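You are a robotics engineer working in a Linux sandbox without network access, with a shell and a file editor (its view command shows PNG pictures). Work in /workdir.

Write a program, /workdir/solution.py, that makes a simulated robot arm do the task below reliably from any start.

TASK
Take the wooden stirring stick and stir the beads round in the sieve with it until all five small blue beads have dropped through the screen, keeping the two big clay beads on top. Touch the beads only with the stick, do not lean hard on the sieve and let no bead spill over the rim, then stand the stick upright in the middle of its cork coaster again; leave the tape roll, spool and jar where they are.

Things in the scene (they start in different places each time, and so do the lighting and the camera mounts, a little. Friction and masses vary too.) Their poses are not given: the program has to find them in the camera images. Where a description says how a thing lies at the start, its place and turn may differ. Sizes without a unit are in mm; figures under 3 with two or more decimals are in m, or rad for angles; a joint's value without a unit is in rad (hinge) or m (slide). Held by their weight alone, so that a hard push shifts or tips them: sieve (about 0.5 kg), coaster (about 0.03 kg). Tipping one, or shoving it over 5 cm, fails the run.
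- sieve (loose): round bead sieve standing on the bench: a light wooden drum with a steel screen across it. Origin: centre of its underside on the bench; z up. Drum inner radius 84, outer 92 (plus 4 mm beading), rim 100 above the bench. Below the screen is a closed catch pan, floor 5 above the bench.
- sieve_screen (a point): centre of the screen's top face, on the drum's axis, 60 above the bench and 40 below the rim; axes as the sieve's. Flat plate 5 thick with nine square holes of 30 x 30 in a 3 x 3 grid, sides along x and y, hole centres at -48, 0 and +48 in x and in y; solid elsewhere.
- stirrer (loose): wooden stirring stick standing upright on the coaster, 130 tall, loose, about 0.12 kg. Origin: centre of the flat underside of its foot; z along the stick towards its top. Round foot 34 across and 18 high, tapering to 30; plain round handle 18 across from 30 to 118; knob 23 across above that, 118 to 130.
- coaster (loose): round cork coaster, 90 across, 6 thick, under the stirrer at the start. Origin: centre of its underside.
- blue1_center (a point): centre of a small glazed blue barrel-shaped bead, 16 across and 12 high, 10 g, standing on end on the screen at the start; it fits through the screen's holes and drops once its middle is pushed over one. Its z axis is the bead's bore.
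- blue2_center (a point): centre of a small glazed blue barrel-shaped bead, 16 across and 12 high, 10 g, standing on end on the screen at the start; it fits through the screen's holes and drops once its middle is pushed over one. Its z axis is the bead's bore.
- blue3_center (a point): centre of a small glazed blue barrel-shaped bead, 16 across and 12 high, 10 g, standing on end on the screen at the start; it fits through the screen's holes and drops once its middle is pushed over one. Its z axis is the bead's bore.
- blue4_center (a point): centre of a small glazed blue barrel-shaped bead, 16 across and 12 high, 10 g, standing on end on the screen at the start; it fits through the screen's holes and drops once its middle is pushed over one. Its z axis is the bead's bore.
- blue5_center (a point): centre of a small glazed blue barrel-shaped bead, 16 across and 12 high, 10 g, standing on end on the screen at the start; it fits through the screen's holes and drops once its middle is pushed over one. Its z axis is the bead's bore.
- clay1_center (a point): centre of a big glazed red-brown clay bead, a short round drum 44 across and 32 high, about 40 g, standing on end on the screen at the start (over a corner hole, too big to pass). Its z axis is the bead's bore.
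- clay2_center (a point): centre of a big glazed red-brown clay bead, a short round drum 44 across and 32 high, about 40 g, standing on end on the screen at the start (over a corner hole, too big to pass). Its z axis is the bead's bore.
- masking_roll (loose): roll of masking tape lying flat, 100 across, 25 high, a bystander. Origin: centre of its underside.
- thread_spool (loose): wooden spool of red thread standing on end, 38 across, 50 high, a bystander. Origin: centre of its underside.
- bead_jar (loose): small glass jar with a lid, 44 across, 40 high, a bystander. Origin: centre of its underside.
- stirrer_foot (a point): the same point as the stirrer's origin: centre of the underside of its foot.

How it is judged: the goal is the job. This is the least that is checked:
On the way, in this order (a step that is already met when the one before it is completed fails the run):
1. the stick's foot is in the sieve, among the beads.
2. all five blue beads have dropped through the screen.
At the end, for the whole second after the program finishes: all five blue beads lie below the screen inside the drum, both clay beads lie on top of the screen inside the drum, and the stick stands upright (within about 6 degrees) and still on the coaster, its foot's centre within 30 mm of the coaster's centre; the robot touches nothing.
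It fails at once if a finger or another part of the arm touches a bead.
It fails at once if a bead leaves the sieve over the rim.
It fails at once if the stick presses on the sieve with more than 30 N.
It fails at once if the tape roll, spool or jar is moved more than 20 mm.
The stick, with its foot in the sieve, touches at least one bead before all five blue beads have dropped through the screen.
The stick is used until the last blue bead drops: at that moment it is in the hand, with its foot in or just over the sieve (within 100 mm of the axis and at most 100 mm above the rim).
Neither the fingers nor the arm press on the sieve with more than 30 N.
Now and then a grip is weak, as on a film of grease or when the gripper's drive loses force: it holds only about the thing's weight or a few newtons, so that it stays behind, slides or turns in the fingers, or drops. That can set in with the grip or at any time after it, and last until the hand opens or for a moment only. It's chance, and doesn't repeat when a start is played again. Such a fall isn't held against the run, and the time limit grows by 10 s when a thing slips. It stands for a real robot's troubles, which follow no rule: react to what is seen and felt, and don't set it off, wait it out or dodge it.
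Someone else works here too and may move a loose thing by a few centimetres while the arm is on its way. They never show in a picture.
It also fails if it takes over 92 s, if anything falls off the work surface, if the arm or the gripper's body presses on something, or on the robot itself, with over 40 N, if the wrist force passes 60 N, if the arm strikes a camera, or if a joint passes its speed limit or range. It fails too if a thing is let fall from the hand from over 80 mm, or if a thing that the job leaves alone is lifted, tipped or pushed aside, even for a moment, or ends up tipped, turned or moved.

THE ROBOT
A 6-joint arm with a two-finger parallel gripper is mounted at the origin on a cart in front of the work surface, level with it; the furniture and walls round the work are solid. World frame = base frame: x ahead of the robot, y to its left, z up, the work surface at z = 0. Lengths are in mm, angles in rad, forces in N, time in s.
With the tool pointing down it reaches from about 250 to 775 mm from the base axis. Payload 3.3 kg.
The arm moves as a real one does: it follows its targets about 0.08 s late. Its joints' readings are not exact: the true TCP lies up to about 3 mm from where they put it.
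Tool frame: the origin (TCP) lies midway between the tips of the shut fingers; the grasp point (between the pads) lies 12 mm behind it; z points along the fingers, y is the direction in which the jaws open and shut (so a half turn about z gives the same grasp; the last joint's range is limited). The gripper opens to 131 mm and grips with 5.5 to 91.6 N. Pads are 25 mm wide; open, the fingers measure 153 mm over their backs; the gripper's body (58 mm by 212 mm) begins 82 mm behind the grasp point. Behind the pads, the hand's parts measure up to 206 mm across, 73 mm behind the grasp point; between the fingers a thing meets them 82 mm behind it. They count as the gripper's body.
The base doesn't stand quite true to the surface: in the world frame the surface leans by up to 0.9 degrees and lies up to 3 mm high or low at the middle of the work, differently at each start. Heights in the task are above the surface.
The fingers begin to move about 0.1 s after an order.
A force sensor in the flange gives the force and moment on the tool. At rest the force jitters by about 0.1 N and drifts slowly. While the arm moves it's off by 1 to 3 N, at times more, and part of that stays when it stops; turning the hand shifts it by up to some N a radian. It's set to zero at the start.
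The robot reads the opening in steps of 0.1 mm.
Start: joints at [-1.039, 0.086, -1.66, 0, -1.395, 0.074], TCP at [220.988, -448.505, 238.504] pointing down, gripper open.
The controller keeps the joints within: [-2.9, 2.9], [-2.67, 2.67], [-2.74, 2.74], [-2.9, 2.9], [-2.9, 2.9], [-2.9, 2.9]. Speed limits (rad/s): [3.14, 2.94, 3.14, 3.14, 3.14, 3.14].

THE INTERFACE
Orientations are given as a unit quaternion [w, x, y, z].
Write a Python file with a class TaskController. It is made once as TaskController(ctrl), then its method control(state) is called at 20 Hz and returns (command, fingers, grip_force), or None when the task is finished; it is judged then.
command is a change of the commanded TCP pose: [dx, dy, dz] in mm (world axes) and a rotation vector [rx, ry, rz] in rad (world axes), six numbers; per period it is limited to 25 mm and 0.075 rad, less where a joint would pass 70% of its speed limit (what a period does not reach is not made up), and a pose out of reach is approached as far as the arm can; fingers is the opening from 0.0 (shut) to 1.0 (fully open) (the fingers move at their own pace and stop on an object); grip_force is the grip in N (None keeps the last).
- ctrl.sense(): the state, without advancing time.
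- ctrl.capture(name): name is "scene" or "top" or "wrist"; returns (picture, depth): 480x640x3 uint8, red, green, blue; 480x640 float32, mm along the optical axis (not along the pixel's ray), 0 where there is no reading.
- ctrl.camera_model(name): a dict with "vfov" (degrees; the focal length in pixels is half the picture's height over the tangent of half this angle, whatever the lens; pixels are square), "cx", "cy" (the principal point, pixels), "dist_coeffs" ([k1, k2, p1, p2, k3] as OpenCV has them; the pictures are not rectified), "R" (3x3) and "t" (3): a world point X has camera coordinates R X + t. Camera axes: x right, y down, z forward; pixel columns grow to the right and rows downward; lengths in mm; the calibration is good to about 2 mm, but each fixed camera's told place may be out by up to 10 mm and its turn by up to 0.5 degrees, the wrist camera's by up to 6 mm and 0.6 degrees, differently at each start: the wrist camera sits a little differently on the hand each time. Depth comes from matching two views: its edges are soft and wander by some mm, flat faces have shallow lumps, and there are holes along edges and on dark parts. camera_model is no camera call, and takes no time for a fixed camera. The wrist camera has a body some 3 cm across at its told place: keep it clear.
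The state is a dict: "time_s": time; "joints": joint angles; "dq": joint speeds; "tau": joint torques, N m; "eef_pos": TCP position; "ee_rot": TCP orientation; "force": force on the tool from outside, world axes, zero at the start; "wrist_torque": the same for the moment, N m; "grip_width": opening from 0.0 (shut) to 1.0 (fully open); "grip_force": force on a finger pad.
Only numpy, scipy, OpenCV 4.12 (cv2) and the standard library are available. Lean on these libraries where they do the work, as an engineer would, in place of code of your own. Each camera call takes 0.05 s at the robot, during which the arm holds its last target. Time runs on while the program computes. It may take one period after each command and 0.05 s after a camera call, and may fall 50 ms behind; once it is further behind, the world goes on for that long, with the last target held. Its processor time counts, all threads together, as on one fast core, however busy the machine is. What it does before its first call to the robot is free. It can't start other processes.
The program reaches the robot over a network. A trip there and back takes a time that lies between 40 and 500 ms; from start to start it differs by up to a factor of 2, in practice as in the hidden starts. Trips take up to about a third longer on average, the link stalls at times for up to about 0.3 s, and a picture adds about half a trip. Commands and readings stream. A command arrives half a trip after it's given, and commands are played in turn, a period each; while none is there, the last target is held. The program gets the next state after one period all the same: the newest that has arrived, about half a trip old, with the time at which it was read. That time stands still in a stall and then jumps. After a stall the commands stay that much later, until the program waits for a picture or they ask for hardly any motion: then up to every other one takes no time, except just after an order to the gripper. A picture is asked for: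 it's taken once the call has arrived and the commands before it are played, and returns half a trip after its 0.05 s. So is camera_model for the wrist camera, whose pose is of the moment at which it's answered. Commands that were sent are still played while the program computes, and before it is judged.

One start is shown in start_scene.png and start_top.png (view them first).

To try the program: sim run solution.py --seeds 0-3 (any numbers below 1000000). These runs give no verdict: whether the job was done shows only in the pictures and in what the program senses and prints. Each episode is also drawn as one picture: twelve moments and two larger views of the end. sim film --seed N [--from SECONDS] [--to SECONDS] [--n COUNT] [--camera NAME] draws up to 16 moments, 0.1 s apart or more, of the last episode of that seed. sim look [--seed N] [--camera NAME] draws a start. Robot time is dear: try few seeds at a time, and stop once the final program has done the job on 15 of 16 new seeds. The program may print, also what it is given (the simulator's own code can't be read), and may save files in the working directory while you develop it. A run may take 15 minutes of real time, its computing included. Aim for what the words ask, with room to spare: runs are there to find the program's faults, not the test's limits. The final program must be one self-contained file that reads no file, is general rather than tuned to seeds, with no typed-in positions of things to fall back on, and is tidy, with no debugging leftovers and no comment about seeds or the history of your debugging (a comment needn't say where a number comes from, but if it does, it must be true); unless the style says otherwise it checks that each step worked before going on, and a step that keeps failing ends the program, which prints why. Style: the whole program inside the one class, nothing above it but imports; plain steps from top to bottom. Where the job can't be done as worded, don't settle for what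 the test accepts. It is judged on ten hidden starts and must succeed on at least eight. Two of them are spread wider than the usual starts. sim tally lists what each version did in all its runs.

View /workdir/start_scene.png

View /workdir/start_top.png

```bash
cd /workdir; ls -la; sim --help; sim run --help; sim look --help; sim film --help; nproc; python3 -c "import cv2,scipy,numpy;print(cv2.__version__,scipy.__version__,numpy.__version__)"; pip list 2>/dev/null
```

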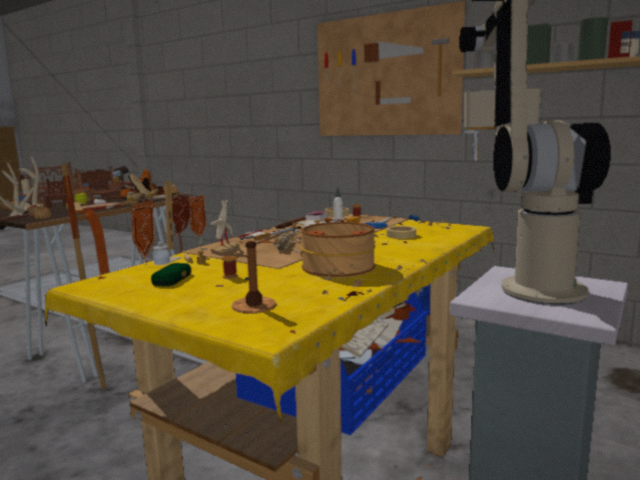

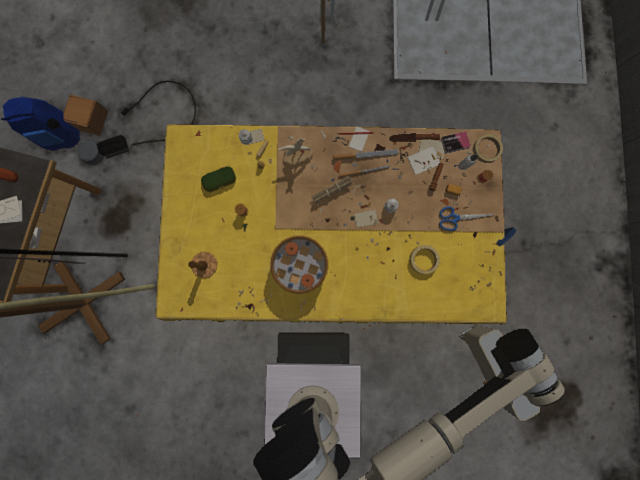

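```text
total 896
drwxr-xr-x  3 agent agent   4096 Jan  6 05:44 .
drwxr-xr-x 23 root  root    4096 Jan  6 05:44 ..
drwxr-xr-x  2 agent agent   4096 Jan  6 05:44 pics
-rw-r--r--  1 agent agent 470388 Jan  1  1970 start_scene.png
-rw-r--r--  1 agent agent 430425 Jan  1  1970 start_top.png
usage: sim [-h] {run,look,film,tally} ...

positional arguments:
  {run,look,film,tally}

options:
  -h, --help            show this help message and exit
usage: sim run [-h] [--seeds SEEDS] [--film] program

positional arguments:
  program

options:
  -h, --help     show this help message and exit
  --seeds SEEDS
  --film
usage: sim look [-h] [--seed SEED] [--camera CAMERA]

options:
  -h, --help       show this help message and exit
  --seed SEED
  --camera CAMERA
usage: sim film [-h] [--seed SEED] [--from START] [--to STOP] [--n N]
                [--camera CAMERA]

options:
  -h, --help       show this help message and exit
  --seed SEED
  --from START
  --to STOP
  --n N
  --camera CAMERA
4
4.12.0 1.16.1 2.3.5
```

```bash
cd /workdir; for s in 1 2 3 4 5 6; do sim look --seed $s --camera top; done; sim look --seed 1 --camera wrist; ls pics
cat > probe.py <<'E'
import numpy as np, pickle, time
class TaskController:
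    def __init__(s, ctrl):
        s.c=ctrl; s.n=0
    def control(s, st):
        print(st)
        d={}
        for n in ("top","scene","wrist"):
            t=s.c.sense()["time_s"]
            im,de=s.c.capture(n); m=s.c.camera_model(n); d[n]=(im,de,m); print(n,m,t,s.c.sense()["time_s"])
        import os
        k=0
        while os.path.exists(f"d{k}.pkl"): k+=1
        pickle.dump(d,open(f"d{k}.pkl","wb"))
        return None
E
sim run probe.py --seeds 0
```

```text
picture: /workdir/pics/look_1.png
picture: /workdir/pics/look_2.png
picture: /workdir/pics/look_3.png
picture: /workdir/pics/look_4.png
picture: /workdir/pics/look_5.png
picture: /workdir/pics/look_6.png
picture: /workdir/pics/look_7.png
look_1.png
look_2.png
look_3.png
look_4.png
look_5.png
look_6.png
look_7.png
seed 0: ran (1.84 s)
  peaks (forces smoothed over 0.04 s; joint_speed as a share of its limit): {'wrist_N': 0.04, 'joint_speed': 0.0}
  printed:
    {'time_s': 0.0, 'joints': array([-1.03900967e+00,  8.64859572e-02, -1.66076850e+00,  1.19555272e-04,
           -1.39520428e+00,  7.39679632e-02]), 'dq': array([ 0.00153382, -0.00081443, -0.00301545, -0.00155635, -0.0025226 ,
            0.00026807]), 'tau': array([-1.11948675e-01, -2.83010308e+01,  1.91583715e+01, -9.96208817e-01,
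            2.82810595e-02,  2.81917707e-03]), 'eef_pos': array([ 220.90732022, -448.29656671,  238.08817228]), 'ee_rot': array([-2.53073457e-04,  8.49109366e-01, -5.28216900e-01, -3.56294739e-04]), 'force': array([0., 0., 0.]), 'wrist_torque': array([-6.27189659e-05, -8.82475888e-04,  5.33818842e-04]), 'grip_force': 0.0, 'grip_width': 0.9998932764140877}
    top {'vfov': 61.746486593599094, 'cx': 315.07310346842644, 'cy': 238.02812624438832, 'dist_coeffs': array([-0.0307066,  0.       ,  0.       ,  0.       ,  0.       ]), 'R': array([[-1.71789370e-04, -9.99975944e-01, -6.93417251e-03],
           [-9.96198446e-01,  7.75186881e-04, -8.71094463e-02],
           [ 8.71127261e-02,  6.89284740e-03, -9.96174614e-01]]), 't': array([   2.26113675,  568.70847719, 1344.06040437])} 0.0 0.125
    scene {'vfov': 50.55752584779626, 'cx': 325.03875309024966, 'cy': 233.48334640797103, 'dist_coeffs': array([-0.01681104,  0.        ,  0.        ,  0.        ,  0.        ]), 'R': array([[-0.84949969, -0.52678371, -0.0291412 ],
           [-0.09034543,  0.19966674, -0.97568996],
           [ 0.5197961 , -0.82621554, -0.21720933]]), 't': array([ 430.98982506,  120.73302728, 1058.66052292])} 0.125 0.2667
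    wrist {'vfov': 63.86383185531622, 'cx': 324.0693353832585, 'cy': 235.32406509554363, 'dist_coeffs': array([-0.01655749,  0.        ,  0.        ,  0.        ,  0.        ]), 'R': array([[-8.96930192e-01, -4.42172136e-01,  1.82901557e-04],
           [-4.26908717e-01,  8.66076492e-01,  2.60116237e-01],
           [-1.15174559e-01,  2.33228024e-01, -9.65577294e-01]]), 't': array([ -7.40771261, 448.91383085, 557.65092715])} 0.2667 0.5083
1 run
```

```bash
cd /workdir; python3 -c "
import cv2,numpy as np
ims=[cv2.imread(f'pics/look_{i}.png') for i in range(1,7)]
print(ims[0].shape)
ims=[cv2.resize(i[100:350,130:530],None,fx=2,fy=2,interpolation=cv2.INTER_CUBIC) for i in ims]
cv2.imwrite('m.png',np.vstack([np.hstack(ims[i:i+2]) for i in (0,2,4)]))"
```

View /workdir/m.png

View /workdir/pics/look_7.png

```text
(480, 640, 3)
```

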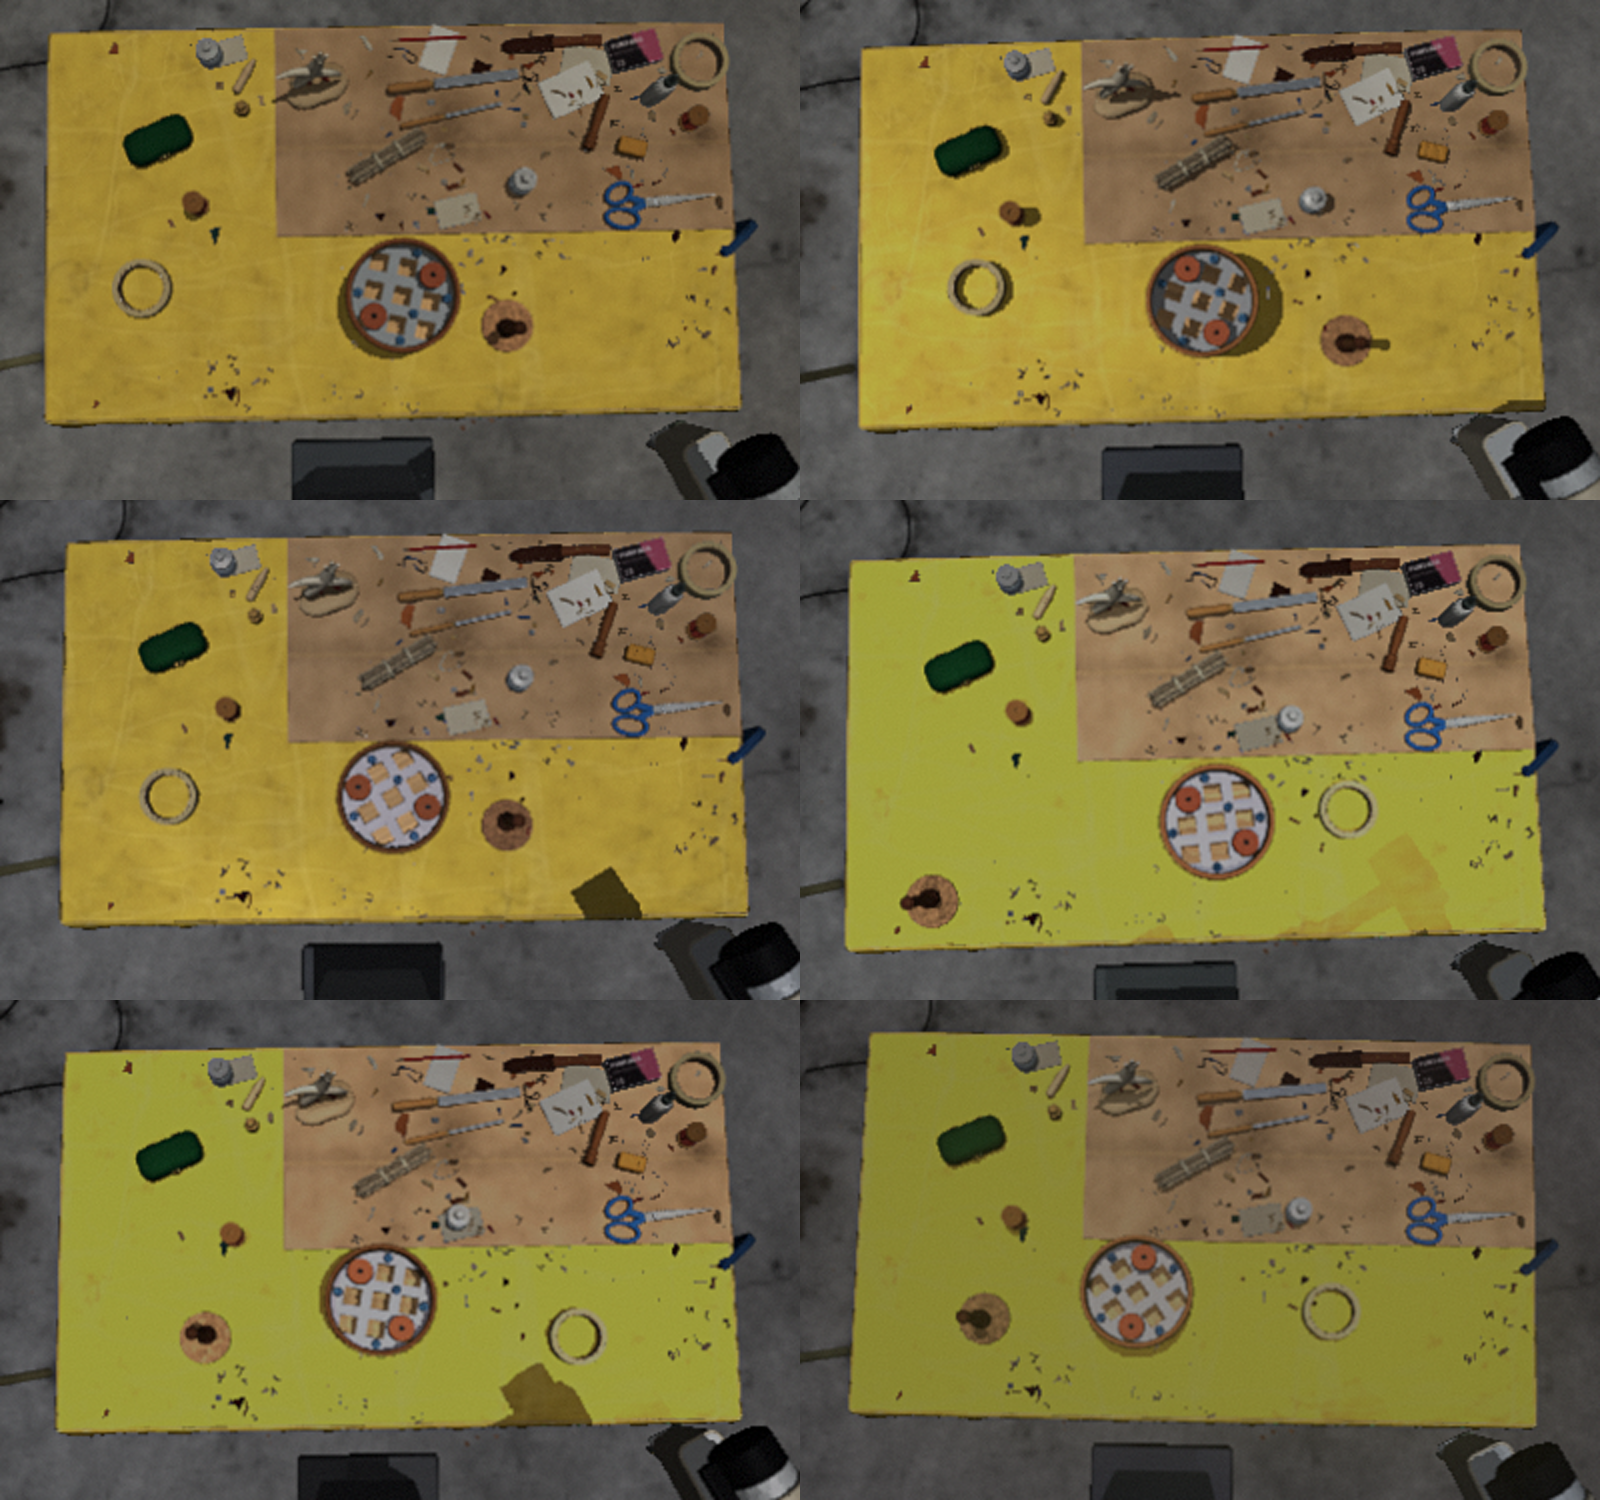

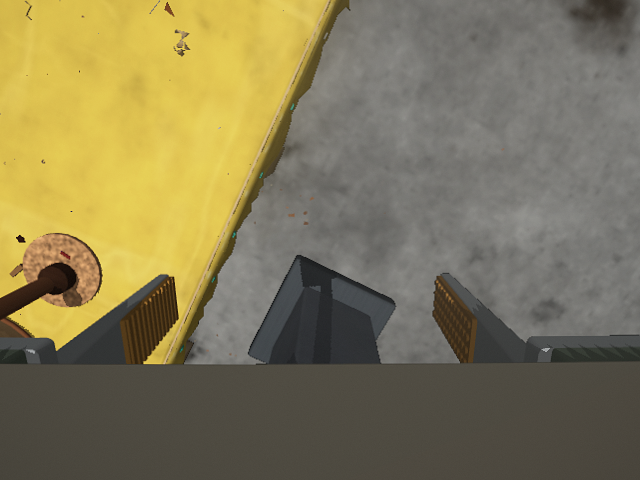

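```bash
cd /workdir; ls; cat > v.py <<'E'
import pickle,numpy as np,cv2
from scipy.spatial.transform import Rotation as Ro
d=pickle.load(open('d0.pkl','rb'))
def cloud(de,m):
    f=240/np.tan(np.radians(m['vfov'])/2);K=np.array([[f,0,m['cx']],[0,f,m['cy']],[0,0,1]])
    uv=np.stack(np.meshgrid(np.arange(640),np.arange(480)),-1).reshape(-1,1,2).astype(np.float32)
    n=cv2.undistortPoints(uv,K,m['dist_coeffs']).reshape(480,640,2)
    P=np.dstack([n,np.ones((480,640))])*de[...,None]
    return (P-m['t'])@m['R']
o=[]
for n in d:
    im,de,m=d[n];P=cloud(de,m)
    print(n,-m['R'].T@m['t'])
    h=cv2.applyColorMap(np.clip((P[...,2]+20)/160*255,0,255).astype(np.uint8),cv2.COLORMAP_JET);h[de==0]=0
    o.append(np.hstack([im[...,::-1],h]))
cv2.imwrite('m.png',np.vstack(o))
q=[8.49109366e-01, -5.28216900e-01, -3.56294739e-04,-2.53073457e-04];R=Ro.from_quat(q).as_matrix();p=np.array([ 220.90732022, -448.29656671,  238.08817228])
m=d['wrist'][2];print(R,R.T@(-m['R'].T@m['t']-p),m['R']@R)
de=d['wrist'][1];print(de[300,130:180:5],de[400,::50])
E
python3 v.py
```

View /workdir/m.png

```text
d0.pkl
m.png
pics
probe.py
start_scene.png
start_top.png
top [ 449.4621237    -7.44417627 1388.47441423]
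scene [-173.25421484 1077.61382274  360.30850954]
wrist [ 249.22822593 -522.1290239   421.68665154]
[[ 4.41973559e-01 -8.97028015e-01 -3.37711046e-04]
 [-8.97027654e-01 -4.41973685e-01  8.06175890e-04]
 [-8.72421754e-04 -5.33722802e-05 -9.99999618e-01]] [  78.58667205    7.21755829 -183.66749536] [[ 2.21045356e-04  9.99999948e-01 -2.36466770e-04]
 [-9.65803860e-01  1.52176839e-04 -2.59273756e-01]
 [-2.59273706e-01  2.85691779e-04  9.65803843e-01]]
[450.6433    0.        0.      166.96158 163.4762  164.72313 166.90974
 168.68083 172.46698 178.84715] [80.90078  80.5241   80.729744 78.618164 80.61666  79.99086  79.868355
 80.15196  80.23386  79.38041  81.2586   78.91473  78.55446 ]
```

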